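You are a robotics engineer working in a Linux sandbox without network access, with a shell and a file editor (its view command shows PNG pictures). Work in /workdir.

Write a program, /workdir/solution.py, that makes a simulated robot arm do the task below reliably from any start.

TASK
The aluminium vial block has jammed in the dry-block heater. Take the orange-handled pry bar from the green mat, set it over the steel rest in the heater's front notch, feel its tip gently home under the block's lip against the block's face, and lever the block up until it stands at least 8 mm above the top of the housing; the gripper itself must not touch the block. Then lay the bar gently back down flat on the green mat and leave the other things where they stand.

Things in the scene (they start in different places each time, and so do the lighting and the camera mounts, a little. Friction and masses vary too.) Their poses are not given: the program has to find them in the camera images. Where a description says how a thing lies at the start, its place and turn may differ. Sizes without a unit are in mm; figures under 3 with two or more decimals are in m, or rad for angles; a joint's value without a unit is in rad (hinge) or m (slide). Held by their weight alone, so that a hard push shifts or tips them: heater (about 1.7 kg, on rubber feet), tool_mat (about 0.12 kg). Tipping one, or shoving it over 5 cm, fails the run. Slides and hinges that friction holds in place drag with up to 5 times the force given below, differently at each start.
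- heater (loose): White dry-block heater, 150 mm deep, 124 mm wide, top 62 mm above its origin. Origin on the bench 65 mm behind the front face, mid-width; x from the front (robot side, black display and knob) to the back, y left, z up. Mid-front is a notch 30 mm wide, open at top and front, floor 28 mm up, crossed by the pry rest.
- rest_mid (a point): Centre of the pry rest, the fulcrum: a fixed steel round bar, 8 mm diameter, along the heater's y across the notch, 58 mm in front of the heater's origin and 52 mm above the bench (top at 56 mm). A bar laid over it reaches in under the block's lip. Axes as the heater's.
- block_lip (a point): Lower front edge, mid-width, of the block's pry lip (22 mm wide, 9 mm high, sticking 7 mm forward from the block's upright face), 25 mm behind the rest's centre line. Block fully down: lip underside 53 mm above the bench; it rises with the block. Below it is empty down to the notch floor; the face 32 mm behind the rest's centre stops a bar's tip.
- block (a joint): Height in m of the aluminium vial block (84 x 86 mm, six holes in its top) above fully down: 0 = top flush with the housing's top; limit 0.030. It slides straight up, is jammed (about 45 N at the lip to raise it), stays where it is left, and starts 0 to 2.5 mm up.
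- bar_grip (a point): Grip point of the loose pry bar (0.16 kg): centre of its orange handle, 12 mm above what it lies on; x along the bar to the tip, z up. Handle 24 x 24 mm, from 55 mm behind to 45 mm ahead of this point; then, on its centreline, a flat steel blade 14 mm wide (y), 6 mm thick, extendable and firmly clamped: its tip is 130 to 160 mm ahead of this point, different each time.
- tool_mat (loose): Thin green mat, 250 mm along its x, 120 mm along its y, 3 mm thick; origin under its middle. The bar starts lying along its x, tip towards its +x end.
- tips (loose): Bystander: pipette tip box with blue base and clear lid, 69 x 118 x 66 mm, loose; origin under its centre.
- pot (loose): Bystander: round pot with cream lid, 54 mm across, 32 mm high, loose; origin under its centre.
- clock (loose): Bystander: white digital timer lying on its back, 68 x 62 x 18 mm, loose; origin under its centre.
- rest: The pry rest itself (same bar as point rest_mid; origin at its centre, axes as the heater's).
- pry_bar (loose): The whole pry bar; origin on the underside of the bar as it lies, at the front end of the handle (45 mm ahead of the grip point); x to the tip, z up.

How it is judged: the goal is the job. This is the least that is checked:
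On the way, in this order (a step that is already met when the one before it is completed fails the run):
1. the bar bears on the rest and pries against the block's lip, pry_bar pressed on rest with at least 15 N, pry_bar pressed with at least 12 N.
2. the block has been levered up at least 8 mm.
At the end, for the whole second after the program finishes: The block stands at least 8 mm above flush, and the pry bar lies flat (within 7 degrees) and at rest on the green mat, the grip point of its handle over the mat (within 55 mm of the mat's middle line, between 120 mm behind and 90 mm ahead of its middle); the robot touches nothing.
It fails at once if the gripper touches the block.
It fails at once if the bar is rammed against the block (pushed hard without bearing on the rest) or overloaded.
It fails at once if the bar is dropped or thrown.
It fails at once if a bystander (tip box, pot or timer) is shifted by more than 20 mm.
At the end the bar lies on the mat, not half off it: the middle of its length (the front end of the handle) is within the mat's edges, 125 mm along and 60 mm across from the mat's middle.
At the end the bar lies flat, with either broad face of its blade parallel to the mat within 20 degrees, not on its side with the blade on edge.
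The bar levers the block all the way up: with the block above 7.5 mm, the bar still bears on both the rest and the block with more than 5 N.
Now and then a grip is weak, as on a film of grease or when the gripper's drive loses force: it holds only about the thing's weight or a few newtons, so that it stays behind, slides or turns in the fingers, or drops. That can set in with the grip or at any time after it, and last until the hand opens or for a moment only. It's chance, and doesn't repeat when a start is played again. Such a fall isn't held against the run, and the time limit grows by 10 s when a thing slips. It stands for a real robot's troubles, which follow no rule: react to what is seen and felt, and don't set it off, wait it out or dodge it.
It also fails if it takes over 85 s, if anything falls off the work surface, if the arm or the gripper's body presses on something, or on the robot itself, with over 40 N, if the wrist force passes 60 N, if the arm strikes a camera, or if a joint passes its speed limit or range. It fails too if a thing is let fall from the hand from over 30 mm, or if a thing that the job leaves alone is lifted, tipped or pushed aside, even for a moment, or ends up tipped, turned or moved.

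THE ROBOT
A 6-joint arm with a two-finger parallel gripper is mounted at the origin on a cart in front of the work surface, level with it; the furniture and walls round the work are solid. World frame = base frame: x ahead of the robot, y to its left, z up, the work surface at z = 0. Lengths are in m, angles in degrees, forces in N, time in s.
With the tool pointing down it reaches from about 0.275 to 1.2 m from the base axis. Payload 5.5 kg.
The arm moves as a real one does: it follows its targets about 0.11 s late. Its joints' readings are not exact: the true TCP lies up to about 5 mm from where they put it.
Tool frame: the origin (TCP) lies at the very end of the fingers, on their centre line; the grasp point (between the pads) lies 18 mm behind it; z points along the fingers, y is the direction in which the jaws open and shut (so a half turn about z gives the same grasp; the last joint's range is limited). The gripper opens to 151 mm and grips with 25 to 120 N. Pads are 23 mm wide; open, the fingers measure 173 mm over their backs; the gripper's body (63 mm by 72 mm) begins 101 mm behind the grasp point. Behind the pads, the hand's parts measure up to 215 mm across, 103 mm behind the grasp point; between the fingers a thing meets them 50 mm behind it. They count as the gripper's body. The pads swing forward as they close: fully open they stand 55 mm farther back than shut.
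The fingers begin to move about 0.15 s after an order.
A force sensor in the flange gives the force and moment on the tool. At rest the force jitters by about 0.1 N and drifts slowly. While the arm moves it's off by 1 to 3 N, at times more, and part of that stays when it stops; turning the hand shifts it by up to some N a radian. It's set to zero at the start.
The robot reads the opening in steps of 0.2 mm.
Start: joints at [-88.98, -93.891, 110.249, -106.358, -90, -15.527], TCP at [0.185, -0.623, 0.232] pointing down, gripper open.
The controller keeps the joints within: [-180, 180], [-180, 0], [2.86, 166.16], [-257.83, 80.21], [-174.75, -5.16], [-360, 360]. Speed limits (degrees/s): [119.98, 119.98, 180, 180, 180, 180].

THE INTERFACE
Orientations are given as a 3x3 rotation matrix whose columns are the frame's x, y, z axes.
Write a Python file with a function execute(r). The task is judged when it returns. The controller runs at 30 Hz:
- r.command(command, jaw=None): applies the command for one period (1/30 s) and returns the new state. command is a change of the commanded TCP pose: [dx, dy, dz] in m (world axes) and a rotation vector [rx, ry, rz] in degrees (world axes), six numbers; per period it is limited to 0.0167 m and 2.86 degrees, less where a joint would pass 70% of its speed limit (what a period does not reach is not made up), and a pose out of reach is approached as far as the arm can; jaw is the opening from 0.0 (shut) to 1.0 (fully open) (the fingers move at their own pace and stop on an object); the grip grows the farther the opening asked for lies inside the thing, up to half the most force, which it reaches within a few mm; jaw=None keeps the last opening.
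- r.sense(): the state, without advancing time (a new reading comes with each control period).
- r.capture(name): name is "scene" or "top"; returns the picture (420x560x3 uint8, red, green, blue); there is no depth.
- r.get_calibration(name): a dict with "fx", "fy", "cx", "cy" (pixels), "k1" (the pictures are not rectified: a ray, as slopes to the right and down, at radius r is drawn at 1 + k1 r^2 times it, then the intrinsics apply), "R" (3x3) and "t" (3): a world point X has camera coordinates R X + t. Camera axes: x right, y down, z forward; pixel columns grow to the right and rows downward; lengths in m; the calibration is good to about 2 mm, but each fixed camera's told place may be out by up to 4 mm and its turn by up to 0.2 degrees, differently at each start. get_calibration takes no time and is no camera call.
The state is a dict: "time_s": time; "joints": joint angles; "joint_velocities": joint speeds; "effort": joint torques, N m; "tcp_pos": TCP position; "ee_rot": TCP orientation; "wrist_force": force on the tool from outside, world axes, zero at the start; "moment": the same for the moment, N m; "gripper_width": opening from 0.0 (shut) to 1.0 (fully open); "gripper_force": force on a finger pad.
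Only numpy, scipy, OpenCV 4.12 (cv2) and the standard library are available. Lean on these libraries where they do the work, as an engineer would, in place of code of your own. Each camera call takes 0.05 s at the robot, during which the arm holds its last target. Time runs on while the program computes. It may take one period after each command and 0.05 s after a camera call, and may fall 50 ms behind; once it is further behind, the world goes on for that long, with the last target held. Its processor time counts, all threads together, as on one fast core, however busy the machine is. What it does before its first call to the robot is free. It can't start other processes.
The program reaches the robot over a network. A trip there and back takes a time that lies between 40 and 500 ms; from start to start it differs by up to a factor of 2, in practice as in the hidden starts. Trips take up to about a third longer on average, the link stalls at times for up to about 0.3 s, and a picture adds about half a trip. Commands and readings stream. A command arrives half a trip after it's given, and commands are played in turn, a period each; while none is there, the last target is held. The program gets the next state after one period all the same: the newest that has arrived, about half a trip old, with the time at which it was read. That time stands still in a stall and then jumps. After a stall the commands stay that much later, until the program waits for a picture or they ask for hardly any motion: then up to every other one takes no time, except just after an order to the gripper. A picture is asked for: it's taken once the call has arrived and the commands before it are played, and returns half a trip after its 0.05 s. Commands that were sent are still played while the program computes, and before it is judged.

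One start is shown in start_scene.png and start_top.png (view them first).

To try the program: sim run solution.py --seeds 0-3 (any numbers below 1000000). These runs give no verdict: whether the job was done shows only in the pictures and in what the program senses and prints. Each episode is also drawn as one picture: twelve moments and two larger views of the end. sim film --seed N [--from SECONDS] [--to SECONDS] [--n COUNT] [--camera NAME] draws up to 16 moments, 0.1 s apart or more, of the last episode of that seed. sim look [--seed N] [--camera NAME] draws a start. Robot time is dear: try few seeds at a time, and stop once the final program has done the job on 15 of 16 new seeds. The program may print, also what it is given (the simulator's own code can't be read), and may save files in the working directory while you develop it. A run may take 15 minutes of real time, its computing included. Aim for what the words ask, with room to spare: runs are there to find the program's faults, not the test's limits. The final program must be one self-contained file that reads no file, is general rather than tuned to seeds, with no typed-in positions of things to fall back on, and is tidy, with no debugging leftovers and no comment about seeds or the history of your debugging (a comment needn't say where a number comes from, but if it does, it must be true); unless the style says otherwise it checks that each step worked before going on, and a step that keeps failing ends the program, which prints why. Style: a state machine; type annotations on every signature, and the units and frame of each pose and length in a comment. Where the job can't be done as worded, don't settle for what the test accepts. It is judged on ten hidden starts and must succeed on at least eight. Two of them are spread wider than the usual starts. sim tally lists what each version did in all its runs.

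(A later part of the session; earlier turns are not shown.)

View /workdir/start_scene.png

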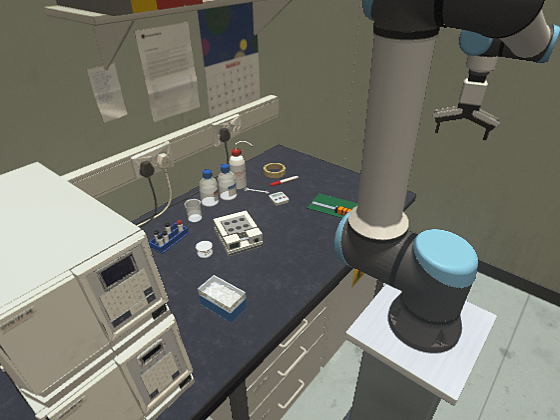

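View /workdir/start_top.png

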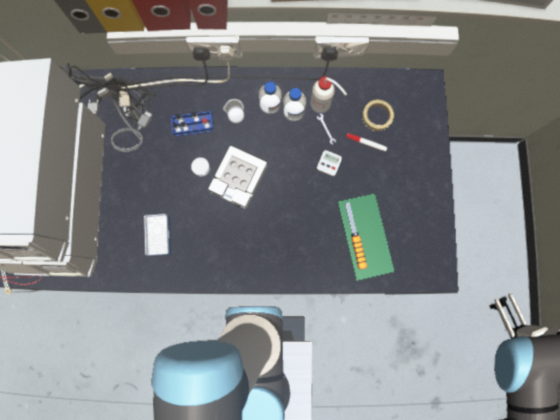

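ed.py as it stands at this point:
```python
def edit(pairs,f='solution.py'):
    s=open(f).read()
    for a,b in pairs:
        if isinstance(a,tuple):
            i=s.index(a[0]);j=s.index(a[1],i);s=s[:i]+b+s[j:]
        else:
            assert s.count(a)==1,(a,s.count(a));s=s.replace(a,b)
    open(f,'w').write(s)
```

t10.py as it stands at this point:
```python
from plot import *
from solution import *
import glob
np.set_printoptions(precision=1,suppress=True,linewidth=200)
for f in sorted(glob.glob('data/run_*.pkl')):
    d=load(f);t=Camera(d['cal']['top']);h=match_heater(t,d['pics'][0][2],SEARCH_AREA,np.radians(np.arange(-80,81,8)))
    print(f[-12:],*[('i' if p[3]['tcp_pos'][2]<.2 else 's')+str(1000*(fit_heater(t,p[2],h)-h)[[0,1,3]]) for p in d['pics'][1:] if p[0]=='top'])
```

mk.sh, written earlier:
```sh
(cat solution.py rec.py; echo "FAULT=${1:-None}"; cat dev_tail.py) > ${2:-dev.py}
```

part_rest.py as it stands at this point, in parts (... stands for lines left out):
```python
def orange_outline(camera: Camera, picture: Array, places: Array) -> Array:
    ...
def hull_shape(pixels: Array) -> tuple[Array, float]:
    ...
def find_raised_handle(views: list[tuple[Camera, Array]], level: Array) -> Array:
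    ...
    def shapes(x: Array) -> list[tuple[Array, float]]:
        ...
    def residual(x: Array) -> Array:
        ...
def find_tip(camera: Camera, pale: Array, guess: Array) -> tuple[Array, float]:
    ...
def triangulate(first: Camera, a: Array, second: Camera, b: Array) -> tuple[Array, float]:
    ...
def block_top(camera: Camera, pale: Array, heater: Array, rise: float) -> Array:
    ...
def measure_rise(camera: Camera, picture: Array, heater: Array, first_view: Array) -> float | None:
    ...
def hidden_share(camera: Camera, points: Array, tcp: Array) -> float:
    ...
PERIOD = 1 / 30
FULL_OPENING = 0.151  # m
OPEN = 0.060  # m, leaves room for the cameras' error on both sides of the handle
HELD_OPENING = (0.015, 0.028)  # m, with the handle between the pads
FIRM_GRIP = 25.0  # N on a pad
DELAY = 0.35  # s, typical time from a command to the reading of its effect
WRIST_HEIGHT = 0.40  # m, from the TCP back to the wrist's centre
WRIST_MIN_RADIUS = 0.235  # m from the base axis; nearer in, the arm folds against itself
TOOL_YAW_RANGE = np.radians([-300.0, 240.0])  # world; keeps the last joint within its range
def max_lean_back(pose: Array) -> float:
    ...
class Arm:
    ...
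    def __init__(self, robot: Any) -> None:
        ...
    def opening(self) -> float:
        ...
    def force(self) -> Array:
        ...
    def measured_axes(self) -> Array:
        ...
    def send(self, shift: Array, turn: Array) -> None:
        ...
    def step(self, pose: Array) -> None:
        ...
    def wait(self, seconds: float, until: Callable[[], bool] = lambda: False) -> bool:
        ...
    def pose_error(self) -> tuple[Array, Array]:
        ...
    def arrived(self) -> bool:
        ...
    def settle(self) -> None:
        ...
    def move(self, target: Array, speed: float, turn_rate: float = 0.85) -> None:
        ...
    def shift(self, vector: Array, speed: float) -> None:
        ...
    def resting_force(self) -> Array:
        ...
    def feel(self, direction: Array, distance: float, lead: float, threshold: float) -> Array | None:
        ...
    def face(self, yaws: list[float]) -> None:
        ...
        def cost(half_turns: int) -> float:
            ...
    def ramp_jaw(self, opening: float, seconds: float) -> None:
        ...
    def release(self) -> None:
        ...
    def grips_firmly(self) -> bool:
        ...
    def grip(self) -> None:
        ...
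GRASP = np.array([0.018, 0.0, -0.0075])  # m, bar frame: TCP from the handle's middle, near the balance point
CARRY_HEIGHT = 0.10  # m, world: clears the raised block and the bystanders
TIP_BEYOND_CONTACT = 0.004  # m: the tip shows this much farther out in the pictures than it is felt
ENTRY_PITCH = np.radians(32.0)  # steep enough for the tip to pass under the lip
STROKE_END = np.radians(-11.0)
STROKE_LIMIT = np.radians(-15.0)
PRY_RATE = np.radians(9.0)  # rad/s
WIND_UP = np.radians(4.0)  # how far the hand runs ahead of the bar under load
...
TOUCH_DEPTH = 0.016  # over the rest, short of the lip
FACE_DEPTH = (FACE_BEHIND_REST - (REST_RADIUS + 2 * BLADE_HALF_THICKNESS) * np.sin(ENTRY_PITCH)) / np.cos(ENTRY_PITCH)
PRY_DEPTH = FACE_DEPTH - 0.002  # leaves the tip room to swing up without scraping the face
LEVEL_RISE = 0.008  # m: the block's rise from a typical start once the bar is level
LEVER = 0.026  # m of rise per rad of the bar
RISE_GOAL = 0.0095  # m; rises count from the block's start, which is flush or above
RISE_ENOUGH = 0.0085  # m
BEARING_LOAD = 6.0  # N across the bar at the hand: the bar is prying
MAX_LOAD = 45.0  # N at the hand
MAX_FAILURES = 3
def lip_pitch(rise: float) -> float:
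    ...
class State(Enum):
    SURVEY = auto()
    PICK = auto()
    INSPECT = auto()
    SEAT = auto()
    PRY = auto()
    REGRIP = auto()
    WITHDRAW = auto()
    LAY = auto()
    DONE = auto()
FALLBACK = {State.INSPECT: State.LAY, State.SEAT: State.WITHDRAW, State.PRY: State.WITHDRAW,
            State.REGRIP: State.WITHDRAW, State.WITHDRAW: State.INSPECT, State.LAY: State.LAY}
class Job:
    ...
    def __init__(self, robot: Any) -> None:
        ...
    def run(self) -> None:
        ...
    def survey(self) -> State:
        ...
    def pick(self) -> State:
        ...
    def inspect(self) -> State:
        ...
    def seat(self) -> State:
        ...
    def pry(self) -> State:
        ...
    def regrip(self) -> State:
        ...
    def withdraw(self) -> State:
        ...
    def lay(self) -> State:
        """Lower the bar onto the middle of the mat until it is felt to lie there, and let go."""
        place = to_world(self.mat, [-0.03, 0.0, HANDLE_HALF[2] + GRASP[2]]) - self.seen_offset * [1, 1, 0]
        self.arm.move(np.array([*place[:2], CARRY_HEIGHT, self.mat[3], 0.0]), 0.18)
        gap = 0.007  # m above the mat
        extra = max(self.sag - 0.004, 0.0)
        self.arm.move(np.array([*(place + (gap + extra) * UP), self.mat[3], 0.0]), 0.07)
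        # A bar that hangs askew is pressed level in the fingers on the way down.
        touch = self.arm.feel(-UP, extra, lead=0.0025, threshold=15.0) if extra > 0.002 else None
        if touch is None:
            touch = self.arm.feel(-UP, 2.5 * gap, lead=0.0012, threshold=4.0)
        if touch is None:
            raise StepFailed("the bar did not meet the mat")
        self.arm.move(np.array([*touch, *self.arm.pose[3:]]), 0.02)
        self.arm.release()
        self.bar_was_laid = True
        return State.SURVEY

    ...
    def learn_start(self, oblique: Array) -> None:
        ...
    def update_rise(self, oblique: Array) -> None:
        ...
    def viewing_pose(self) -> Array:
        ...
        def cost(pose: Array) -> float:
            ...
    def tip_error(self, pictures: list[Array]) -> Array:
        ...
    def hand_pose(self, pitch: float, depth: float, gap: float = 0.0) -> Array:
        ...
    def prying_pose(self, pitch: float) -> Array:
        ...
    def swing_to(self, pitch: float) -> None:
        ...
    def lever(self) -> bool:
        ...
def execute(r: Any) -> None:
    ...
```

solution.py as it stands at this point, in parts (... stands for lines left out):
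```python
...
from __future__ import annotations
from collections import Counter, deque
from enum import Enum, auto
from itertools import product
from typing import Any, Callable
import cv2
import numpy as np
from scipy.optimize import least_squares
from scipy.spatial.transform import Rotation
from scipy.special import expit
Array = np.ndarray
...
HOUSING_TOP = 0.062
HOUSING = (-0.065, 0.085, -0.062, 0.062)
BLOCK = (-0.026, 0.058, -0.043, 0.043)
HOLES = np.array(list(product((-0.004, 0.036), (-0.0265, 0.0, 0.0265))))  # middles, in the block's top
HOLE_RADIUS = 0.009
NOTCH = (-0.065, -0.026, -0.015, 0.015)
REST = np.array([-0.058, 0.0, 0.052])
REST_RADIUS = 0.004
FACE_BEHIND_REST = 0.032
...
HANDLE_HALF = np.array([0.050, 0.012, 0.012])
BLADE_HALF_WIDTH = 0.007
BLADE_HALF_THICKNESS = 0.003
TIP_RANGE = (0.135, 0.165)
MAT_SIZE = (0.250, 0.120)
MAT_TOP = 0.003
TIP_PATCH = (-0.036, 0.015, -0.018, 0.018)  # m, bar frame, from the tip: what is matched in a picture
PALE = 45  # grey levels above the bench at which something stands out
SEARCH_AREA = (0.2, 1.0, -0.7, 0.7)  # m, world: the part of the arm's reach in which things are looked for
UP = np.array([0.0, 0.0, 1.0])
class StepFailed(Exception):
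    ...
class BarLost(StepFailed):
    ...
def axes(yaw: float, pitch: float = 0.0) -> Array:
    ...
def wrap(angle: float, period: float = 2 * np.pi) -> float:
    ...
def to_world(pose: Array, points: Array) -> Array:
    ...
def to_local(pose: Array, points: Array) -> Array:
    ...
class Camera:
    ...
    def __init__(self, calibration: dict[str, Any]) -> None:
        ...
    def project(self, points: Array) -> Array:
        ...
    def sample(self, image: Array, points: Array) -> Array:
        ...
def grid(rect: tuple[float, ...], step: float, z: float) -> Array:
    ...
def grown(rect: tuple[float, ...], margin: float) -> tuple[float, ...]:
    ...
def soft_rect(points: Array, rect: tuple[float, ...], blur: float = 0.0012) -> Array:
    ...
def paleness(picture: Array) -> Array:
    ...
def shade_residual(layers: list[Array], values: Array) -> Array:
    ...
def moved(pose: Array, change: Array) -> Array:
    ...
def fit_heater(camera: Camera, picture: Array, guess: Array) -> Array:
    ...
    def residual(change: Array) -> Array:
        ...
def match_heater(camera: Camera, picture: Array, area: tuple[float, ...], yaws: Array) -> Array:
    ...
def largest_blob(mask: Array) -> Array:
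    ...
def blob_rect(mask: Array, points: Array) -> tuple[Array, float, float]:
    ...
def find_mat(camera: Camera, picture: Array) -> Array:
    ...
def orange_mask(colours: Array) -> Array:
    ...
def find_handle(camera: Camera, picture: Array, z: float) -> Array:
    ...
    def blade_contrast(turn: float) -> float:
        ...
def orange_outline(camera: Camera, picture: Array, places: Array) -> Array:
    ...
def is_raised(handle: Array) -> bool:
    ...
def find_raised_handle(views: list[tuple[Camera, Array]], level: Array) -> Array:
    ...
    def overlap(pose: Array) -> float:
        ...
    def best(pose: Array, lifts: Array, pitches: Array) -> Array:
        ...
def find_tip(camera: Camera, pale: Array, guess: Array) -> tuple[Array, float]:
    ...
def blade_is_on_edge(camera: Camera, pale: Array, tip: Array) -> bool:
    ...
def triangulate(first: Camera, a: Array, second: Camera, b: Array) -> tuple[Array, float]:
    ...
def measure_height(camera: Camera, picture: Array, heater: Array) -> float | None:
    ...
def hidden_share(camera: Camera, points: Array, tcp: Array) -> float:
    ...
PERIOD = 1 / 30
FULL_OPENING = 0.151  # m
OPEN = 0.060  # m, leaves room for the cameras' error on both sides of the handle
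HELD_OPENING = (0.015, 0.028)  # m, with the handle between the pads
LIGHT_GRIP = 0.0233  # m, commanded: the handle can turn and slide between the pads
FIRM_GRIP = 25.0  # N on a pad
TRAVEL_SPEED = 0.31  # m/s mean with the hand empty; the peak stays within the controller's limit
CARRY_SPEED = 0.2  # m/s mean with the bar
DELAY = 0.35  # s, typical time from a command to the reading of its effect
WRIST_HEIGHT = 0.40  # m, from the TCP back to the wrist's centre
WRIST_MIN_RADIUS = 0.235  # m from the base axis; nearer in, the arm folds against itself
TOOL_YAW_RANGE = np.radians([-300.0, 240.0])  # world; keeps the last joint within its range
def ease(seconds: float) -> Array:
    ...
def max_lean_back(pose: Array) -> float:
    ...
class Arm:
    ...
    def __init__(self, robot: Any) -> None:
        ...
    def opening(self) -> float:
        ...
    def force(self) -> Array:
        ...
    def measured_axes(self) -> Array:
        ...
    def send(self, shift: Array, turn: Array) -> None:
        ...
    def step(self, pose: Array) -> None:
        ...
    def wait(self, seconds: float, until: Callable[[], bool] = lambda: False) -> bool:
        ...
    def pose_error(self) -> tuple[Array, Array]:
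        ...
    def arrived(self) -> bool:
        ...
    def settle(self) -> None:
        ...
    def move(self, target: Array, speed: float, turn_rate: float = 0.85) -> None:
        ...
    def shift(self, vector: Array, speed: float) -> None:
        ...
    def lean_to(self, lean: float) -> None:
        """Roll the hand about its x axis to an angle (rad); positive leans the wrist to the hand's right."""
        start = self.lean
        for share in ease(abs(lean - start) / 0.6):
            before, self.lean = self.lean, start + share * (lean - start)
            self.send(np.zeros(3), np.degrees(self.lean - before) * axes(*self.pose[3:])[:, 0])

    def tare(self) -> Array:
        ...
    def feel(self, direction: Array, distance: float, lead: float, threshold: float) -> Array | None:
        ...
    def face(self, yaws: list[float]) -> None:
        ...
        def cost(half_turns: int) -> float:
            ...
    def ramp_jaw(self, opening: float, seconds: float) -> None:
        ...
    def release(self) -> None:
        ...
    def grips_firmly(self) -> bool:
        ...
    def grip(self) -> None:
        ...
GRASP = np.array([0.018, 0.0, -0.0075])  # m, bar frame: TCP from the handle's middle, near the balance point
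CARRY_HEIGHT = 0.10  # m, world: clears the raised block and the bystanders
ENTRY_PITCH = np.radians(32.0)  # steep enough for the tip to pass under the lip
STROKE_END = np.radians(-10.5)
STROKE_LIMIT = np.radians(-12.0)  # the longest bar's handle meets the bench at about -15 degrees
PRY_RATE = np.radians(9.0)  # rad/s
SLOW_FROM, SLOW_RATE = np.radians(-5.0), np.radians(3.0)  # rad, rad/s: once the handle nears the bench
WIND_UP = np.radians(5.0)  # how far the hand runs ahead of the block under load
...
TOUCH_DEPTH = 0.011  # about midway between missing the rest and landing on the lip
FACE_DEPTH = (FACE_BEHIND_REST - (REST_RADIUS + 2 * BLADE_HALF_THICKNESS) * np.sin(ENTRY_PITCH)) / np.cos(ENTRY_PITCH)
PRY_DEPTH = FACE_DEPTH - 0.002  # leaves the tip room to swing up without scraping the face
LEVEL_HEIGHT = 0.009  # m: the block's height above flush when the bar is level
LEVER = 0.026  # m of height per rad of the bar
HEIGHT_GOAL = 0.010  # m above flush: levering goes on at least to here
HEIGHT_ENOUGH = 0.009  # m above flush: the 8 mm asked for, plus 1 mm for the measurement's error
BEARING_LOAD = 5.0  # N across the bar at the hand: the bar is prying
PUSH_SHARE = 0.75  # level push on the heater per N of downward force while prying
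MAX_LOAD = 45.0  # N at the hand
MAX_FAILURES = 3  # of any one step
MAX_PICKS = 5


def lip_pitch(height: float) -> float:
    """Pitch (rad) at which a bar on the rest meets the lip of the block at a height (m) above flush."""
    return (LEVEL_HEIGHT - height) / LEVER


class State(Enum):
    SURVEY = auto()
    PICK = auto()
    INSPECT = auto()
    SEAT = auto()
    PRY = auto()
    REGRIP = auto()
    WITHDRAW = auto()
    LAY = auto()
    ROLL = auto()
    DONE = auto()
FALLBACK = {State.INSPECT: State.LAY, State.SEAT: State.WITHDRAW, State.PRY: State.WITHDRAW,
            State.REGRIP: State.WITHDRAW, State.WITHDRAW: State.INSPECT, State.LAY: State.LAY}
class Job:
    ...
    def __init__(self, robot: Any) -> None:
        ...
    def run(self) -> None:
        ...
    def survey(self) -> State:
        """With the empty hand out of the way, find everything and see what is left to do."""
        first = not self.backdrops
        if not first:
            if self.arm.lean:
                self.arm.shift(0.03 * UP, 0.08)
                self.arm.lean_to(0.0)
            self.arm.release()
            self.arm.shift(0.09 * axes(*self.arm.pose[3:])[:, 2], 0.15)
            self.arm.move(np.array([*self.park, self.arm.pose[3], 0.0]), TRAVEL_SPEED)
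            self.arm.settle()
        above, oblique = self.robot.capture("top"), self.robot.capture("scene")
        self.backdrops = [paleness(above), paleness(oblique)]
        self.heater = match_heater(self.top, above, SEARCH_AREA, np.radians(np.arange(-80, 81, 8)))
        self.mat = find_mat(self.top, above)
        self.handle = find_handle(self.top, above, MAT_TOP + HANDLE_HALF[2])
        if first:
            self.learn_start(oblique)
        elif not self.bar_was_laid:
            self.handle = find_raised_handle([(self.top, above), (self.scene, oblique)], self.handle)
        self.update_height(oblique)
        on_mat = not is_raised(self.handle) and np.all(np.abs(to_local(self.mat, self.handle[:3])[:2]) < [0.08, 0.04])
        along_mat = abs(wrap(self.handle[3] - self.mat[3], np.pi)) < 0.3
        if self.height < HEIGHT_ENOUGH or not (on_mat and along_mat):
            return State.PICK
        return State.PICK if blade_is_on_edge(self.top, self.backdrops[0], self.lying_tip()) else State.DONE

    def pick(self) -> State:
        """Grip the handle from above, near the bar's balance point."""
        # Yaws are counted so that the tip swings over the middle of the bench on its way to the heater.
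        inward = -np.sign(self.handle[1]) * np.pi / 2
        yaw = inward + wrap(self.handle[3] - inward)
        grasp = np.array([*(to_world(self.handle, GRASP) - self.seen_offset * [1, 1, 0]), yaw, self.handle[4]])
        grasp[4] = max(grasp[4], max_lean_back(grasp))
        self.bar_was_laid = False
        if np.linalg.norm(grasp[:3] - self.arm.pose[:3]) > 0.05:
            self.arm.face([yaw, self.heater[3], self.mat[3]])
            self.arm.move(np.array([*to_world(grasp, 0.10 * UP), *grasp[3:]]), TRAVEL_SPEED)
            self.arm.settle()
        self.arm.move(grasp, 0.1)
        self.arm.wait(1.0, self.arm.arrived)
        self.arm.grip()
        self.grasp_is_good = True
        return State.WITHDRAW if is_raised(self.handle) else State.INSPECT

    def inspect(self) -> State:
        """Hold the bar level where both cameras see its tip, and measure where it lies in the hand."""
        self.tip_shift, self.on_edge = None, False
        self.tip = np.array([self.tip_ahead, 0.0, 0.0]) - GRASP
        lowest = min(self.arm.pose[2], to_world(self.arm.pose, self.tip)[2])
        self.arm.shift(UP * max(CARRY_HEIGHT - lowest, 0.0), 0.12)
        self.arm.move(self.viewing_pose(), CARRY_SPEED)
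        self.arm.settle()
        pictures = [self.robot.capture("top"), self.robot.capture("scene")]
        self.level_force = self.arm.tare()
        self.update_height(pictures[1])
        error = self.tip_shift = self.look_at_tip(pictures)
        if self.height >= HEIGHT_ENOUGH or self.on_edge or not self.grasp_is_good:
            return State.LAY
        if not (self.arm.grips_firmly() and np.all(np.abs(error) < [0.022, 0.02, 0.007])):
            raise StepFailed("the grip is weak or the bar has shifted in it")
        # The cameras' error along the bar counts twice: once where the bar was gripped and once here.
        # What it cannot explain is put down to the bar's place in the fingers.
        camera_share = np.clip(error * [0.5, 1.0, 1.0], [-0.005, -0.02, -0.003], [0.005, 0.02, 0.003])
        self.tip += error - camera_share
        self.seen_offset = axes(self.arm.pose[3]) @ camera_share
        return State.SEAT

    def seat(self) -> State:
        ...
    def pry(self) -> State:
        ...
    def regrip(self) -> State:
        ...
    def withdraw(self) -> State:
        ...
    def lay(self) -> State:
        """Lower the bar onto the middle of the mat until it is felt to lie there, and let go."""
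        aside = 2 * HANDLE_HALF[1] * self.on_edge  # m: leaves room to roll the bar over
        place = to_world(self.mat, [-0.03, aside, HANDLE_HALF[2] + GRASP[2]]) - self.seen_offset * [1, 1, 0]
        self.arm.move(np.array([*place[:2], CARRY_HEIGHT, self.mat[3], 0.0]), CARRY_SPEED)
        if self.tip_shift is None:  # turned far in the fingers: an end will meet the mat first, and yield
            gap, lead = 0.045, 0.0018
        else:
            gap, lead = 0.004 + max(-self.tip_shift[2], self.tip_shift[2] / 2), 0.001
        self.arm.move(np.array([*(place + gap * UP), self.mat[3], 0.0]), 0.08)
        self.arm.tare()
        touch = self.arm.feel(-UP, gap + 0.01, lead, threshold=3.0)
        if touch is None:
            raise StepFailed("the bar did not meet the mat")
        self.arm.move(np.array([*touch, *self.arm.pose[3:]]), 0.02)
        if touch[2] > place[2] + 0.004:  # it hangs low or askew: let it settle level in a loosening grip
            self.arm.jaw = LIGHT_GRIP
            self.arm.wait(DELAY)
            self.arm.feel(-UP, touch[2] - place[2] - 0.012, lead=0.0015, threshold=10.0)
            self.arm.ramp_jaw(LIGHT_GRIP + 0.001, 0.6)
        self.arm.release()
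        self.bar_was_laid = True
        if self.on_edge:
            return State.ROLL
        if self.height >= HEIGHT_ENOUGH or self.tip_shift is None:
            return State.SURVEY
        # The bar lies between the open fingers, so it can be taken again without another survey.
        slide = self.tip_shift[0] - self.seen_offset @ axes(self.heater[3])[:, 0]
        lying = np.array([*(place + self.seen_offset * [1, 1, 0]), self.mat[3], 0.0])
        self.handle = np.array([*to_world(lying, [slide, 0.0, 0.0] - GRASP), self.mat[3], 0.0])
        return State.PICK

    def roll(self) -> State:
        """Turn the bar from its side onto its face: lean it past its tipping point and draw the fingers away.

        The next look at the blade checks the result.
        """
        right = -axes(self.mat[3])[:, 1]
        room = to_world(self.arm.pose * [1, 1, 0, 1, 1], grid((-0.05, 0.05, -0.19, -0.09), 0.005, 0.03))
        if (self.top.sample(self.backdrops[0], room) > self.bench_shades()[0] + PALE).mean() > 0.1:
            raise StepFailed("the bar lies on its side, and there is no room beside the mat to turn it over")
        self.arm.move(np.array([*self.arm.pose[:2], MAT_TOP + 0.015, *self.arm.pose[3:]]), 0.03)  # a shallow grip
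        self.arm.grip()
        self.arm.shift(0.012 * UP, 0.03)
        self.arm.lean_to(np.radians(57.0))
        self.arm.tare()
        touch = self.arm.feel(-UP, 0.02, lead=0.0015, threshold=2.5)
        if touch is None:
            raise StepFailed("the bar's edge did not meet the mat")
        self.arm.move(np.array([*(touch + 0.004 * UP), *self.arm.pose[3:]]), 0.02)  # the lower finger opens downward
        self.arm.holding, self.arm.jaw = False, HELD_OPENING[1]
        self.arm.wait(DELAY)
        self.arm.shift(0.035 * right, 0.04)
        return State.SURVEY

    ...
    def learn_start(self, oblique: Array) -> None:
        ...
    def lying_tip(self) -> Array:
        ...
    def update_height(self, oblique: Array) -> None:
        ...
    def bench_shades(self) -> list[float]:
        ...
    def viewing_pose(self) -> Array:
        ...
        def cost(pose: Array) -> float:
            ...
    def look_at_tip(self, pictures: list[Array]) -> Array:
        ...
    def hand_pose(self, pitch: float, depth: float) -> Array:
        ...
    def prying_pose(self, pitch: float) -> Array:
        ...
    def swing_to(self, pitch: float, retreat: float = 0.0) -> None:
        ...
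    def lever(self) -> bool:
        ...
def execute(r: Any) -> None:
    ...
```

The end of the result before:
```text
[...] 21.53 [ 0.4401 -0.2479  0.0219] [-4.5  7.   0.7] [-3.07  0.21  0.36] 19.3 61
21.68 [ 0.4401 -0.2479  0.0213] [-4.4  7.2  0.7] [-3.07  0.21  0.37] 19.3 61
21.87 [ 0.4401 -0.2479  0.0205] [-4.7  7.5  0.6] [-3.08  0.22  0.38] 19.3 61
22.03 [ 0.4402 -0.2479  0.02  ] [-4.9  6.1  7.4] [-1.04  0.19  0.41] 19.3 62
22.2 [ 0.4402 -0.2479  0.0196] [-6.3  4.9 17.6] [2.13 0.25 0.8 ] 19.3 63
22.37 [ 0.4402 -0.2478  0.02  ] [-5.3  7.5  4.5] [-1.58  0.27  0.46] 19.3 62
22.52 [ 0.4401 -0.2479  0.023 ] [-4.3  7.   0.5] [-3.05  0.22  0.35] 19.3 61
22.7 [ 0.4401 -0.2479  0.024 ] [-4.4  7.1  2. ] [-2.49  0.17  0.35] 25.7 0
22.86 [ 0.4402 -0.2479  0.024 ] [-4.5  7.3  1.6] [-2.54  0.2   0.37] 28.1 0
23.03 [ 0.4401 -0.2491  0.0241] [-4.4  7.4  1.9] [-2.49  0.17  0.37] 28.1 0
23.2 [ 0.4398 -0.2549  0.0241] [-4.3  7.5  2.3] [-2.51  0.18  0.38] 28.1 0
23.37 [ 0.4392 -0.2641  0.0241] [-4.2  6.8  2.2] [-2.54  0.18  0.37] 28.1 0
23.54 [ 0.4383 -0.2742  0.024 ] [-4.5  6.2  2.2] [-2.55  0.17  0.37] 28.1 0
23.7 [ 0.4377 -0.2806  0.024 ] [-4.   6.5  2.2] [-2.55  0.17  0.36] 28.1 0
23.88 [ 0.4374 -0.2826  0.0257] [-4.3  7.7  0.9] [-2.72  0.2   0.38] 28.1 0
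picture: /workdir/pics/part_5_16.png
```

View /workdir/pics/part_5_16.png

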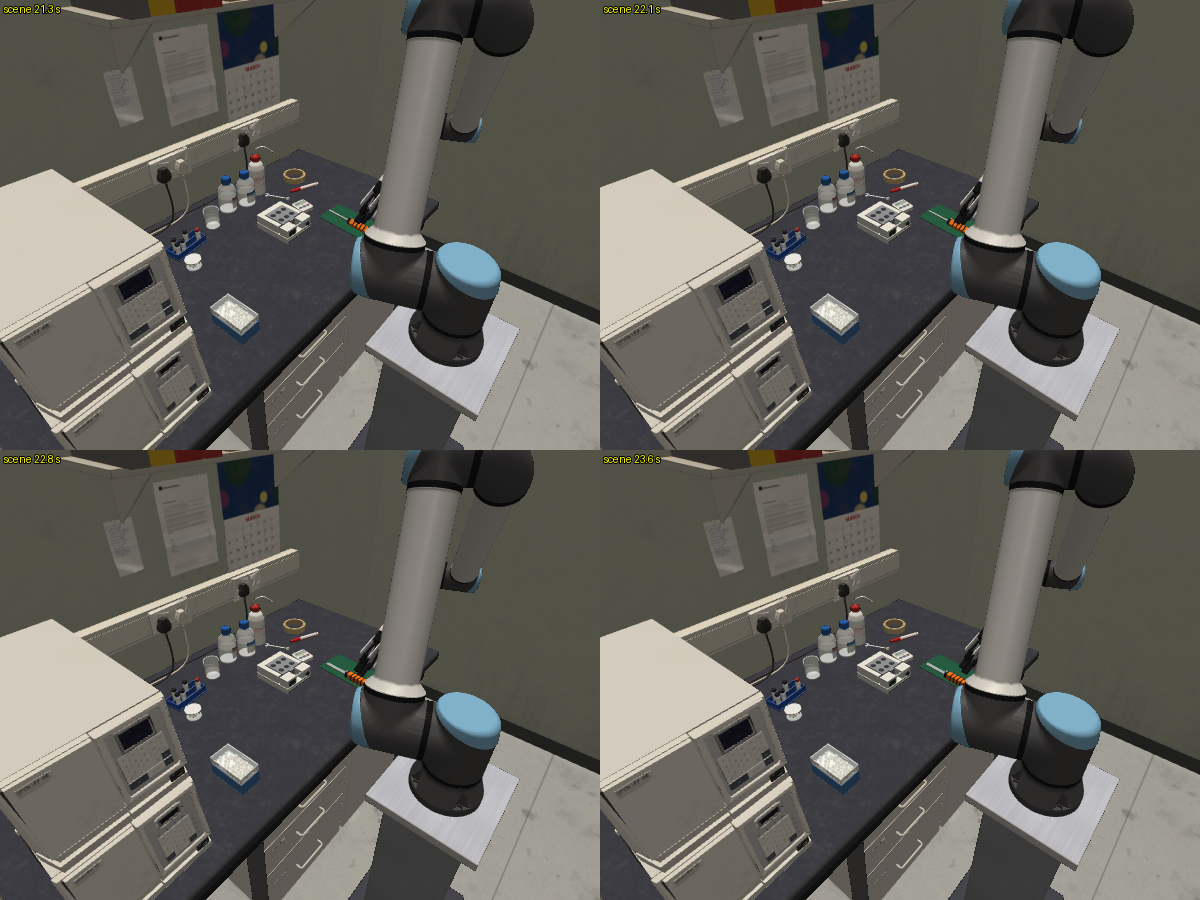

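```bash
cd /workdir; python3 - <<'E'
from ed import edit
edit([
("MAT_TOP + 0.015, *self.arm.pose[3:]]), 0.03)  # a shallow grip","MAT_TOP + 0.0175, *self.arm.pose[3:]]), 0.03)"),
("        self.arm.move(np.array([*self.arm.pose[:2], MAT_TOP","        # With the fingers on the handle's top few mm only, its edge reaches the mat before the lower finger does.\n        self.arm.move(np.array([*self.arm.pose[:2], MAT_TOP"),
("np.radians(57.0)","np.radians(54.0)"),
("self.arm.shift(0.012 * UP, 0.03)","self.arm.shift(0.008 * UP, 0.03)"),
("0.02, lead=0.0015, threshold=2.5","0.02, lead=0.0012, threshold=2.5"),
("        self.arm.move(np.array([*(touch + 0.004 * UP), *self.arm.pose[3:]]), 0.02)  # the lower finger opens downward\n","        self.arm.move(np.array([*touch, *self.arm.pose[3:]]), 0.02)\n"),
("False, HELD_OPENING[1]\n","False, 2 * HANDLE_HALF[1] + 0.0015\n"),
("self.arm.shift(0.035 * right, 0.04)","self.arm.shift(0.035 * right + 0.003 * UP, 0.04)"),
("        self.level_force = self.arm.tare()\n","        self.level_force = self.arm.tare()\n        self.heater = fit_heater(self.top, pictures[0], self.heater)\n"),
])
E
sh mk.sh "('inspect',1,2.0,25.9,0.5)" fa.py;  sim run fa.py --seeds 9-9
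```

```text
seed 9: stopped at 85.00 s: out of time (85.0 s, 0.8 s of it while the program computed)
  peaks (forces smoothed over 0.04 s; joint_speed as a share of its limit): {'wrist_N': 24.09, 'joint_speed': 0.45}
  printed:
    0.0 survey
       height 0.0013000000000000002
        [ 0.569  -0.0899  0.     -0.3491  0.    ] [0.484  0.2687 0.003  0.1848 0.    ] [0.5472 0.2567 0.015  3.1069 0.    ]
    0.8 pick
    7.2 inspect
    9.2 FAULT
    10.2 s: INSPECT failed: the bar slipped out of the fingers
    10.2 survey
       height 0.0013000000000000002
        [ 0.569  -0.0899  0.     -0.3491  0.    ] [0.4844 0.2686 0.003  0.1853 0.    ] [0.5292 0.1926 0.015  3.8106 0.    ]
    16.5 pick
    22.8 inspect
       height 0.0013000000000000002
       tip err [ 5.7309  5.3452 -5.5625] at [ 0.3536  0.1462  0.1    -0.25    0.    ] L 0.15450000000000003 edge True
    27.4 lay
    33.2 roll
    41.0 survey
       height 0.0013000000000000002
        [ 0.569  -0.0899  0.     -0.349   0.    ] [0.4852 0.2689 0.003  0.1845 0.    ] [0.4425 0.2849 0.015  0.1927 0.    ]
    49.2 pick
    55.9 inspect
       height 0.0013000000000000002
       tip err [-3.7598  4.4813  0.1228] at [ 0.3536  0.1462  0.1    -0.25    0.    ] L 0.15450000000000003 edge False
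    59.0 seat
       rest err [-1.1786  0.     -2.9078]
    68.2 pry
       lever True 0.011456547004210865 creep 0.0021875260959493136
       height 0.0128
    75.4 withdraw
    76.2 inspect
       height 0.0128
       tip err [-3.7598  4.4813  0.1228] at [ 0.3536  0.1462  0.1    -0.25    0.    ] L 0.15450000000000003 edge False
    78.8 lay
    83.7 survey
    /workdir/data/run_1799223469.569.pkl
seed 9 drawn, picture: /workdir/pics/film_27_9.png
1 run
```

```bash
cd /workdir; python3 - <<'E'
from ed import edit
edit([
(("        aside = 2 *","        place = to_world(self.mat"),""),
("[-0.03, aside, HANDLE","[-0.03, 0.0, HANDLE"),
(("        if self.on_edge:\n            return State.ROLL","\n    def roll"),'''        slide = 0.0 if self.tip_shift is None else self.tip_shift[0] - self.seen_offset @ axes(self.heater[3])[:, 0]
        lying = np.array([*(place + self.seen_offset * [1, 1, 0]), self.mat[3], 0.0])
        self.handle = np.array([*to_world(lying, [slide, 0.0, 0.0] - GRASP), self.mat[3], 0.0])
        return State.ROLL if self.on_edge else self.after_laying()
'''),
("        self.arm.shift(0.035 * right + 0.003 * UP, 0.04)\n        return State.SURVEY\n",'''        self.arm.shift(0.035 * right + 0.003 * UP, 0.04)
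        self.arm.shift(0.03 * UP, 0.08)
        self.arm.lean_to(0.0)
        self.arm.release()
        self.arm.move(np.array([*over_bar, *self.arm.pose[2:]]), 0.08)
        return self.after_laying()

    def after_laying(self) -> State:
        """With the open hand over the bar on the mat: take it again at once, or go and look."""
        if self.height < HEIGHT_ENOUGH:
            return State.SURVEY if self.tip_shift is None else State.PICK
        if self.arm.state["time_s"] < LAST_SURVEY_TIME:
            return State.SURVEY
        print("No time is left for a last look at the bar.")
        self.arm.shift(0.06 * UP, 0.15)
        return State.DONE
'''),
("        right = -axes(self.mat[3])[:, 1]\n","        right, over_bar = -axes(self.mat[3])[:, 1], self.arm.pose[:2].copy()\n"),
("MAX_PICKS = 5\n","MAX_PICKS = 5\nLAST_SURVEY_TIME = 74.0  # s: a survey begun later might overrun the 85 s allowed\n"),
("self.arm.pose[:3]) > 0.05:","self.arm.pose[:3]) > 0.06:"),
("            if self.arm.lean:\n","            if self.arm.lean:  # a roll was broken off\n"),
("                before, self.lean" if False else "            before, self.lean = self.lean, start + share * (lean - start)","            before, self.lean = self.lean, (1 - share) * start + share * lean"),
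])
E
python3 plot.py 66 80 data/run_1799223469.569.pkl; python3 t10.py | tail -1; cat solution.py | sed -n '/^class Job/,$p'
```

View /workdir/z.png

```text
3469.569.pkl s[ 0.   0.  -0.3] i[ 0.   0.  -0.2] s[ 0.   0.  -0.3] i[ 0.   0.  -0.3] i[-0.1  0.1 -0.3]
class Job:
    """The state machine: each state's method does its step, checks it and names the next state."""

    def __init__(self, robot: Any) -> None:
        self.robot = robot
        self.arm = Arm(robot)
        self.top = Camera(robot.get_calibration("top"))
        self.scene = Camera(robot.get_calibration("scene"))
        self.park = self.arm.pose[:3].copy()  # m, world: out of both cameras' way
        self.failures: Counter[State] = Counter()
        # Poses in the world frame as the top camera sees it; the first survey fills them in.
        self.heater = self.mat = self.handle = np.zeros(5)
        self.backdrops: list[Array] = []  # paleness of both pictures without the arm
        self.tip_ahead = float(np.mean(TIP_RANGE))  # m, bar frame, from the handle's middle
        self.height = 0.0  # m, of the block above flush
        self.seen_offset = np.zeros(3)  # m, world: the cameras' positions less the arm's
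        self.tip = np.zeros(3)  # m, hand frame: middle of the blade's end
        self.tip_shift: Array | None = None  # m, hand frame: the tip as last seen less as expected
        self.grasp_is_good = False
        self.bar_was_laid = True
        self.on_edge = False  # the bar has rolled onto its side
        self.rest = np.zeros(3)  # m, world as the arm feels it
        self.creep = 0.0  # m along the bar, added to the depth while prying
        self.stroke_end = STROKE_END  # rad
        self.heaviest = 2 * BEARING_LOAD  # N: the most that levering has taken at the hand so far
        self.level_force = self.entry_force = np.zeros(3)  # N, world: unloaded readings at pitch 0 and ENTRY_PITCH

    def run(self) -> None:
        """Step through the states until the job is done or a step keeps failing."""
        steps = {State.SURVEY: self.survey, State.PICK: self.pick, State.INSPECT: self.inspect, State.SEAT: self.seat,
                 State.PRY: self.pry, State.REGRIP: self.regrip, State.WITHDRAW: self.withdraw, State.LAY: self.lay,
                 State.ROLL: self.roll}
        state = State.SURVEY
        visits: Counter[State] = Counter()
        while state is not State.DONE:
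            visits[state] += 1
            try:
                state = steps[state]()
            except StepFailed as failure:
                self.failures[state] += 1
                print(f"{self.arm.state['time_s']:.1f} s: {state.name} failed: {failure}")
                if self.failures[state] >= MAX_FAILURES:
                    print(f"Giving up: {state.name} keeps failing.")
                    return
                self.grasp_is_good = False
                state = FALLBACK.get(state, State.SURVEY) if self.arm.holding else State.SURVEY
            if state is State.PICK and visits[state] > MAX_PICKS:
                print("Giving up: after several tries the block is not up with the bar back on the mat.")
                return
        print(f"Done: the block stands {self.height * 1000:.1f} mm above flush and the bar lies on the mat.")

    # ------------------------------------------------------------ states

    def survey(self) -> State:
        """With the empty hand out of the way, find everything and see what is left to do."""
        first = not self.backdrops
        if not first:
            if self.arm.lean:  # a roll was broken off
                self.arm.shift(0.03 * UP, 0.08)
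                self.arm.lean_to(0.0)
            self.arm.release()
            self.arm.shift(0.09 * axes(*self.arm.pose[3:])[:, 2], 0.15)
            self.arm.move(np.array([*self.park, self.arm.pose[3], 0.0]), TRAVEL_SPEED)
            self.arm.settle()
        above, oblique = self.robot.capture("top"), self.robot.capture("scene")
        self.backdrops = [paleness(above), paleness(oblique)]
        self.heater = match_heater(self.top, above, SEARCH_AREA, np.radians(np.arange(-80, 81, 8)))
        self.mat = find_mat(self.top, above)
        self.handle = find_handle(self.top, above, MAT_TOP + HANDLE_HALF[2])
        if first:
            self.learn_start(oblique)
        elif not self.bar_was_laid:
            self.handle = find_raised_handle([(self.top, above), (self.scene, oblique)], self.handle)
        self.update_height(oblique)
        on_mat = not is_raised(self.handle) and np.all(np.abs(to_local(self.mat, self.handle[:3])[:2]) < [0.08, 0.04])
        along_mat = abs(wrap(self.handle[3] - self.mat[3], np.pi)) < 0.3
        if self.height < HEIGHT_ENOUGH or not (on_mat and along_mat):
            return State.PICK
        return State.PICK if blade_is_on_edge(self.top, self.backdrops[0], self.lying_tip()) else State.DONE

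    def pick(self) -> State:
        """Grip the handle from above, near the bar's balance point."""
        # Yaws are counted so that the tip swings over the middle of the bench on its way to the heater.
        inward = -np.sign(self.handle[1]) * np.pi / 2
        yaw = inward + wrap(self.handle[3] - inward)
        grasp = np.array([*(to_world(self.handle, GRASP) - self.seen_offset * [1, 1, 0]), yaw, self.handle[4]])
        grasp[4] = max(grasp[4], max_lean_back(grasp))
        self.bar_was_laid = False
        if np.linalg.norm(grasp[:3] - self.arm.pose[:3]) > 0.06:
            self.arm.face([yaw, self.heater[3], self.mat[3]])
            self.arm.move(np.array([*to_world(grasp, 0.10 * UP), *grasp[3:]]), TRAVEL_SPEED)
            self.arm.settle()
        self.arm.move(grasp, 0.1)
        self.arm.wait(1.0, self.arm.arrived)
        self.arm.grip()
        self.grasp_is_good = True
        return State.WITHDRAW if is_raised(self.handle) else State.INSPECT

    def inspect(self) -> State:
        """Hold the bar level where both cameras see its tip, and measure where it lies in the hand."""
        self.tip_shift, self.on_edge = None, False
        self.tip = np.array([self.tip_ahead, 0.0, 0.0]) - GRASP
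        lowest = min(self.arm.pose[2], to_world(self.arm.pose, self.tip)[2])
        self.arm.shift(UP * max(CARRY_HEIGHT - lowest, 0.0), 0.12)
        self.arm.move(self.viewing_pose(), CARRY_SPEED)
        self.arm.settle()
        pictures = [self.robot.capture("top"), self.robot.capture("scene")]
        self.level_force = self.arm.tare()
        self.heater = fit_heater(self.top, pictures[0], self.heater)
        self.update_height(pictures[1])
        error = self.tip_shift = self.look_at_tip(pictures)
        if self.height >= HEIGHT_ENOUGH or self.on_edge or not self.grasp_is_good:
            return State.LAY
        if not (self.arm.grips_firmly() and np.all(np.abs(error) < [0.022, 0.02, 0.007])):
            raise StepFailed("the grip is weak or the bar has shifted in it")
        # The cameras' error along the bar counts twice: once where the bar was gripped and once here.
        # What it cannot explain is put down to the bar's place in the fingers.
        camera_share = np.clip(error * [0.5, 1.0, 1.0], [-0.005, -0.02, -0.003], [0.005, 0.02, 0.003])
        self.tip += error - camera_share
        self.seen_offset = axes(self.arm.pose[3]) @ camera_share
        return State.SEAT

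    def seat(self) -> State:
        """Feel the blade down onto the rest, then along it until the tip meets the block's face."""
        self.rest = to_world(self.heater, REST) - self.seen_offset
        self.creep, self.stroke_end = 0.0, STROKE_END
        along, _, across = axes(self.heater[3], ENTRY_PITCH).T
        above, below = 0.015, 0.014  # m: the search runs between these, about the rest's expected height
        start = self.hand_pose(ENTRY_PITCH, TOUCH_DEPTH) + [*(above * UP), 0.0, 0.0]
        self.arm.move(start + [*(0.022 * UP), 0.0, 0.0], CARRY_SPEED, turn_rate=0.5)
        self.arm.move(start, 0.05)
        self.entry_force = self.arm.tare()
        if not self.arm.arrived():
            raise StepFailed("the blade met something above the notch")
        touch = self.arm.feel(-UP, above + below, lead=0.0022, threshold=1.8)
        if touch is None:
            raise StepFailed("the blade did not meet the rest")
        higher = above + touch[2] - start[2] + 0.0008  # the grip gives by about 0.8 mm
        if higher > 0.009:  # the housing's top would be met at 0.012
            raise StepFailed("the blade landed on something above the rest")
        self.rest += higher * across[2] * across

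        short, beyond = 0.0055, 0.010  # m: how far from its expected place the face may be
        self.arm.move(np.array([*(touch + 0.0008 * UP), *start[3:]]), 0.02)
        start = self.hand_pose(ENTRY_PITCH, FACE_DEPTH - short)
        self.arm.move(start, 0.02)
        if (self.entry_force - self.arm.tare()) @ along > 5.0:
            raise StepFailed("the tip did not pass under the lip")
        touch = self.arm.feel(along, short + beyond, lead=0.001, threshold=2.5)
        if touch is None:
            raise StepFailed("the tip did not meet the block's face")
        deeper = (touch - start[:3]) @ along - short
        if deeper < 0.001 - short:
            raise StepFailed("the tip was stopped short of the block's face")
        self.rest += deeper * along
        self.arm.move(self.prying_pose(ENTRY_PITCH), 0.01)
        return State.PRY

    def pry(self) -> State:
        """Lever the block up, look how far it came, and take the load off the bar."""
        held = self.height >= HEIGHT_GOAL or self.lever()
        self.update_height(self.robot.capture("scene"))
        if held and self.height < HEIGHT_GOAL and self.stroke_end > STROKE_LIMIT:
            self.stroke_end = STROKE_LIMIT
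            return State.PRY
        if not held or self.height < HEIGHT_ENOUGH:
            return State.REGRIP
        self.swing_to(lip_pitch(self.height) + np.radians(10.0), retreat=0.002)
        self.grasp_is_good = False  # any further levering starts from a fresh grip
        return State.WITHDRAW

    def regrip(self) -> State:
        """The fingers have slid on the handle: take it again while the bar stays wedged between rest and lip."""
        self.failures[State.PRY] += 1
        print(f"{self.arm.state['time_s']:.1f} s: the grip gave way with the block {self.height * 1000:.1f} mm up")
        if self.failures[State.PRY] > MAX_FAILURES:
            raise StepFailed("the grip keeps giving way")
        self.arm.release()
        self.swing_to(lip_pitch(self.height))
        self.arm.wait(1.0, self.arm.arrived)
        self.arm.grip()
        self.stroke_end = STROKE_END
        return State.PRY

    def withdraw(self) -> State:
        """Draw the tip back from under the lip."""
        self.arm.shift(axes(self.arm.pose[3], max(self.arm.pose[4], 0.0)) @ [-0.022, 0.0, 0.003], 0.03)
        return State.INSPECT

    def lay(self) -> State:
        """Lower the bar onto the middle of the mat until it is felt to lie there, and let go."""
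        place = to_world(self.mat, [-0.03, 0.0, HANDLE_HALF[2] + GRASP[2]]) - self.seen_offset * [1, 1, 0]
        self.arm.move(np.array([*place[:2], CARRY_HEIGHT, self.mat[3], 0.0]), CARRY_SPEED)
        if self.tip_shift is None:  # turned far in the fingers: an end will meet the mat first, and yield
            gap, lead = 0.045, 0.0018
        else:
            gap, lead = 0.004 + max(-self.tip_shift[2], self.tip_shift[2] / 2), 0.001
        self.arm.move(np.array([*(place + gap * UP), self.mat[3], 0.0]), 0.08)
        self.arm.tare()
        touch = self.arm.feel(-UP, gap + 0.01, lead, threshold=3.0)
        if touch is None:
            raise StepFailed("the bar did not meet the mat")
        self.arm.move(np.array([*touch, *self.arm.pose[3:]]), 0.02)
        if touch[2] > place[2] + 0.004:  # it hangs low or askew: let it settle level in a loosening grip
            self.arm.jaw = LIGHT_GRIP
            self.arm.wait(DELAY)
            self.arm.feel(-UP, touch[2] - place[2] - 0.012, lead=0.0015, threshold=10.0)
            self.arm.ramp_jaw(LIGHT_GRIP + 0.001, 0.6)
        self.arm.release()
        self.bar_was_laid = True
        slide = 0.0 if self.tip_shift is None else self.tip_shift[0] - self.seen_offset @ axes(self.heater[3])[:, 0]
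        lying = np.array([*(place + self.seen_offset * [1, 1, 0]), self.mat[3], 0.0])
        self.handle = np.array([*to_world(lying, [slide, 0.0, 0.0] - GRASP), self.mat[3], 0.0])
        return State.ROLL if self.on_edge else self.after_laying()

    def roll(self) -> State:
        """Turn the bar from its side onto its face: lean it past its tipping point and draw the fingers away.

        The next look at the blade checks the result.
        """
        right, over_bar = -axes(self.mat[3])[:, 1], self.arm.pose[:2].copy()
        room = to_world(self.arm.pose * [1, 1, 0, 1, 1], grid((-0.05, 0.05, -0.19, -0.09), 0.005, 0.03))
        if (self.top.sample(self.backdrops[0], room) > self.bench_shades()[0] + PALE).mean() > 0.1:
            raise StepFailed("the bar lies on its side, and there is no room beside the mat to turn it over")
        # With the fingers on the handle's top few mm only, its edge reaches the mat before the lower finger does.
        self.arm.move(np.array([*self.arm.pose[:2], MAT_TOP + 0.0175, *self.arm.pose[3:]]), 0.03)
        self.arm.grip()
        self.arm.shift(0.008 * UP, 0.03)
        self.arm.lean_to(np.radians(54.0))
        self.arm.tare()
        touch = self.arm.feel(-UP, 0.02, lead=0.0012, threshold=2.5)
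        if touch is None:
            raise StepFailed("the bar's edge did not meet the mat")
        self.arm.move(np.array([*touch, *self.arm.pose[3:]]), 0.02)
        self.arm.holding, self.arm.jaw = False, 2 * HANDLE_HALF[1] + 0.0015
        self.arm.wait(DELAY)
        self.arm.shift(0.035 * right + 0.003 * UP, 0.04)
        self.arm.shift(0.03 * UP, 0.08)
        self.arm.lean_to(0.0)
        self.arm.release()
        self.arm.move(np.array([*over_bar, *self.arm.pose[2:]]), 0.08)
        return self.after_laying()

    def after_laying(self) -> State:
        """With the open hand over the bar on the mat: take it again at once, or go and look."""
        if self.height < HEIGHT_ENOUGH:
            return State.SURVEY if self.tip_shift is None else State.PICK
        if self.arm.state["time_s"] < LAST_SURVEY_TIME:
            return State.SURVEY
        print("No time is left for a last look at the bar.")
        self.arm.shift(0.06 * UP, 0.15)
        return State.DONE

    # ------------------------------------------------------------ seeing

    def learn_start(self, oblique: Array) -> None:
        """Line the scene camera up with the top one on the heater, and measure the blade."""
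        x, y, _, yaw, _ = self.heater
        seen = match_heater(self.scene, oblique, grown((x, x, y, y), 0.03), np.array([yaw]))
        self.scene.place = self.scene.place + self.heater[:3] - seen[:3]
        self.tip_ahead = float(np.clip(to_local(self.handle, self.lying_tip()[:3])[0], *TIP_RANGE))

    def lying_tip(self) -> Array:
        """Pose (world) of the tip's top edge in the last survey; where it is expected if it does not stand out."""
        guess = np.array([*to_world(self.handle, [self.tip_ahead, 0.0, BLADE_HALF_THICKNESS]), *self.handle[3:]])
        tip, score = find_tip(self.top, self.backdrops[0], guess)
        return np.array([*tip, *guess[3:]]) if score > 0.7 else guess

    def update_height(self, oblique: Array) -> None:
        """Take the block's height from a scene picture, unless the block is hidden in it."""
        height = measure_height(self.scene, oblique, self.heater)
        if height is not None:
            self.height = height

    def bench_shades(self) -> list[float]:
        """Paleness of the bare bench in the top and the scene picture."""
        around = to_world(self.heater, grid(grown(HOUSING, 0.15), 0.02, 0.0))
        return [float(np.median(camera.sample(backdrop, around)))
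                for camera, backdrop in zip((self.top, self.scene), self.backdrops)]

    def viewing_pose(self) -> Array:
        """Level hand pose (world) near the heater, with the tip in both cameras' sight against a dark backdrop."""
        blade = self.tip + grid((TIP_PATCH[0] - 0.008, 0.0, 0.0, 0.0), 0.011, 0.0)[:, 0]
        patch = self.tip + grid(grown(TIP_PATCH, 0.016), 0.006, 0.0)
        block = to_world(self.heater, grid(BLOCK, 0.042, HOUSING_TOP).reshape(-1, 3))
        bench = self.bench_shades()

        def cost(pose: Array) -> float:
            turn = axes(pose[3]).T
            total = abs(pose[1] - self.heater[1]) + 0.5 * abs(pose[1] - self.arm.pose[1])
            total += abs(pose[3] - self.heater[3]) + 0.2 * hidden_share(self.scene, block, pose[:3])
            for camera, backdrop, dark in zip((self.top, self.scene), self.backdrops, bench):
                total += 5 * hidden_share(camera, pose[:3] + blade @ turn, pose[:3])
                total += 10 * (camera.sample(backdrop, pose[:3] + patch @ turn) > dark + PALE).mean()
            return total

        # The hand hides least when it stands nearly under the top camera.
        xs, ys = self.top.place[0] + np.array([0.02, 0.06]), self.top.place[1] + np.arange(-0.12, 0.27, 0.035)
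        yaws = {self.heater[3], float(np.clip(self.heater[3], -0.25, 0.25))}
        return min((np.array([x, y, CARRY_HEIGHT, yaw, 0.0]) for x, y, yaw in product(xs, ys, yaws)), key=cost)

    def look_at_tip(self, pictures: list[Array]) -> Array:
        """Seen less expected position of the held bar's tip (m, hand frame); notes whether the blade is on edge."""
        guess = np.array([*to_world(self.arm.pose, self.tip + BLADE_HALF_THICKNESS * UP), *self.arm.pose[3:]])
        above, oblique = (np.maximum(paleness(p) - backdrop, 0) for p, backdrop in zip(pictures, self.backdrops))
        (a, a_score), (b, b_score) = find_tip(self.top, above, guess), find_tip(self.scene, oblique, guess)
        tip, gap = triangulate(self.top, a, self.scene, b)
        self.on_edge = a_score > 0.7 and blade_is_on_edge(self.top, above, np.array([*a, *guess[3:]]))
        if min(a_score, b_score) < 0.7 or gap > 0.006:
            raise StepFailed("the tip is not where the hand should hold it")
        return to_local(guess, tip)

    # ------------------------------------------------------------ levering

    def hand_pose(self, pitch: float, depth: float) -> Array:
        """Hand pose (world) with the blade on the rest at a pitch (rad), its tip `depth` (m) past it."""
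        tip = np.array([depth, 0.0, REST_RADIUS + BLADE_HALF_THICKNESS])  # m, bar axes, from the rest
        return np.array([*(self.rest + axes(self.heater[3], pitch) @ (tip - self.tip)), self.heater[3], pitch])

    def prying_pose(self, pitch: float) -> Array:
        """Hand pose (world) at a pitch (rad) as the blade rolls on the rest."""
        return self.hand_pose(pitch, PRY_DEPTH + self.creep + REST_RADIUS * max(lip_pitch(0.0) - pitch, 0.0))

    def swing_to(self, pitch: float, retreat: float = 0.0) -> None:
        """Swing the hand about the rest to a pitch (rad), drawing back by `retreat` (m) once the load is off."""
        start, creep = self.arm.pose[4], self.creep
        for share in ease(abs(pitch - start) / (2 * PRY_RATE)):
            self.creep = creep - share**3 * retreat
            self.arm.step(self.prying_pose(start + share * (pitch - start)))

    def lever(self) -> bool:
        """Press the handle down to the stroke's end; returns whether the grip carried the load all the way."""
        pitch, peak, dwell, grip_failed = self.arm.pose[4], 0.0, 0.0, False
        end = min(pitch, max(self.stroke_end, max_lean_back(self.prying_pose(self.stroke_end))))
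        while dwell < DELAY:
            hand = self.arm.measured_axes()
            seen_pitch = -np.arcsin(hand[2, 0])
            unloaded = self.level_force + (self.entry_force - self.level_force) * seen_pitch / ENTRY_PITCH
            load = self.arm.force() - unloaded  # N, world
            press, down, push = load @ hand[:, 2], load[2], -load @ axes(self.heater[3])[:, 0]
            peak = max(peak, press)
            if np.linalg.norm(load) > MAX_LOAD:
                self.swing_to(min(pitch + np.radians(12.0), ENTRY_PITCH))
                raise StepFailed("the block takes too much force")
            if seen_pitch > SLOW_FROM:
                self.heaviest = max(self.heaviest, press)
            elif press > self.heaviest + 8.0:  # the handle has come down on something
                self.swing_to(seen_pitch + np.radians(1.0))
                self.stroke_end = STROKE_LIMIT
                return True
            if press > BEARING_LOAD:
                self.height = max(self.height, LEVEL_HEIGHT - LEVER * (seen_pitch + WIND_UP))
            load_gone = peak > 1.5 * BEARING_LOAD and press < 0.3 * peak
            load_overdue = press < BEARING_LOAD and seen_pitch < lip_pitch(self.height) - 2 * WIND_UP
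            grip_failed |= not self.arm.grips_firmly()
            if load_gone or load_overdue or (grip_failed and seen_pitch < lip_pitch(self.height)):
                return False
            if press > BEARING_LOAD / 2:
                # Pressing alone would tip the heater forward; pushing towards its back holds its rear feet down.
                self.creep = np.clip(self.creep + 0.0002 * (PUSH_SHARE * down - push) * PERIOD, -0.002, 0.0025)
            dwell += PERIOD * (pitch <= end)
            pitch = max(end, pitch - (PRY_RATE if pitch > SLOW_FROM else SLOW_RATE) * PERIOD)
            self.arm.step(self.prying_pose(pitch))
        return bool(press > BEARING_LOAD)


def execute(r: Any) -> None:
    """Entry point: do the job with robot r."""
    Job(r).run()
```

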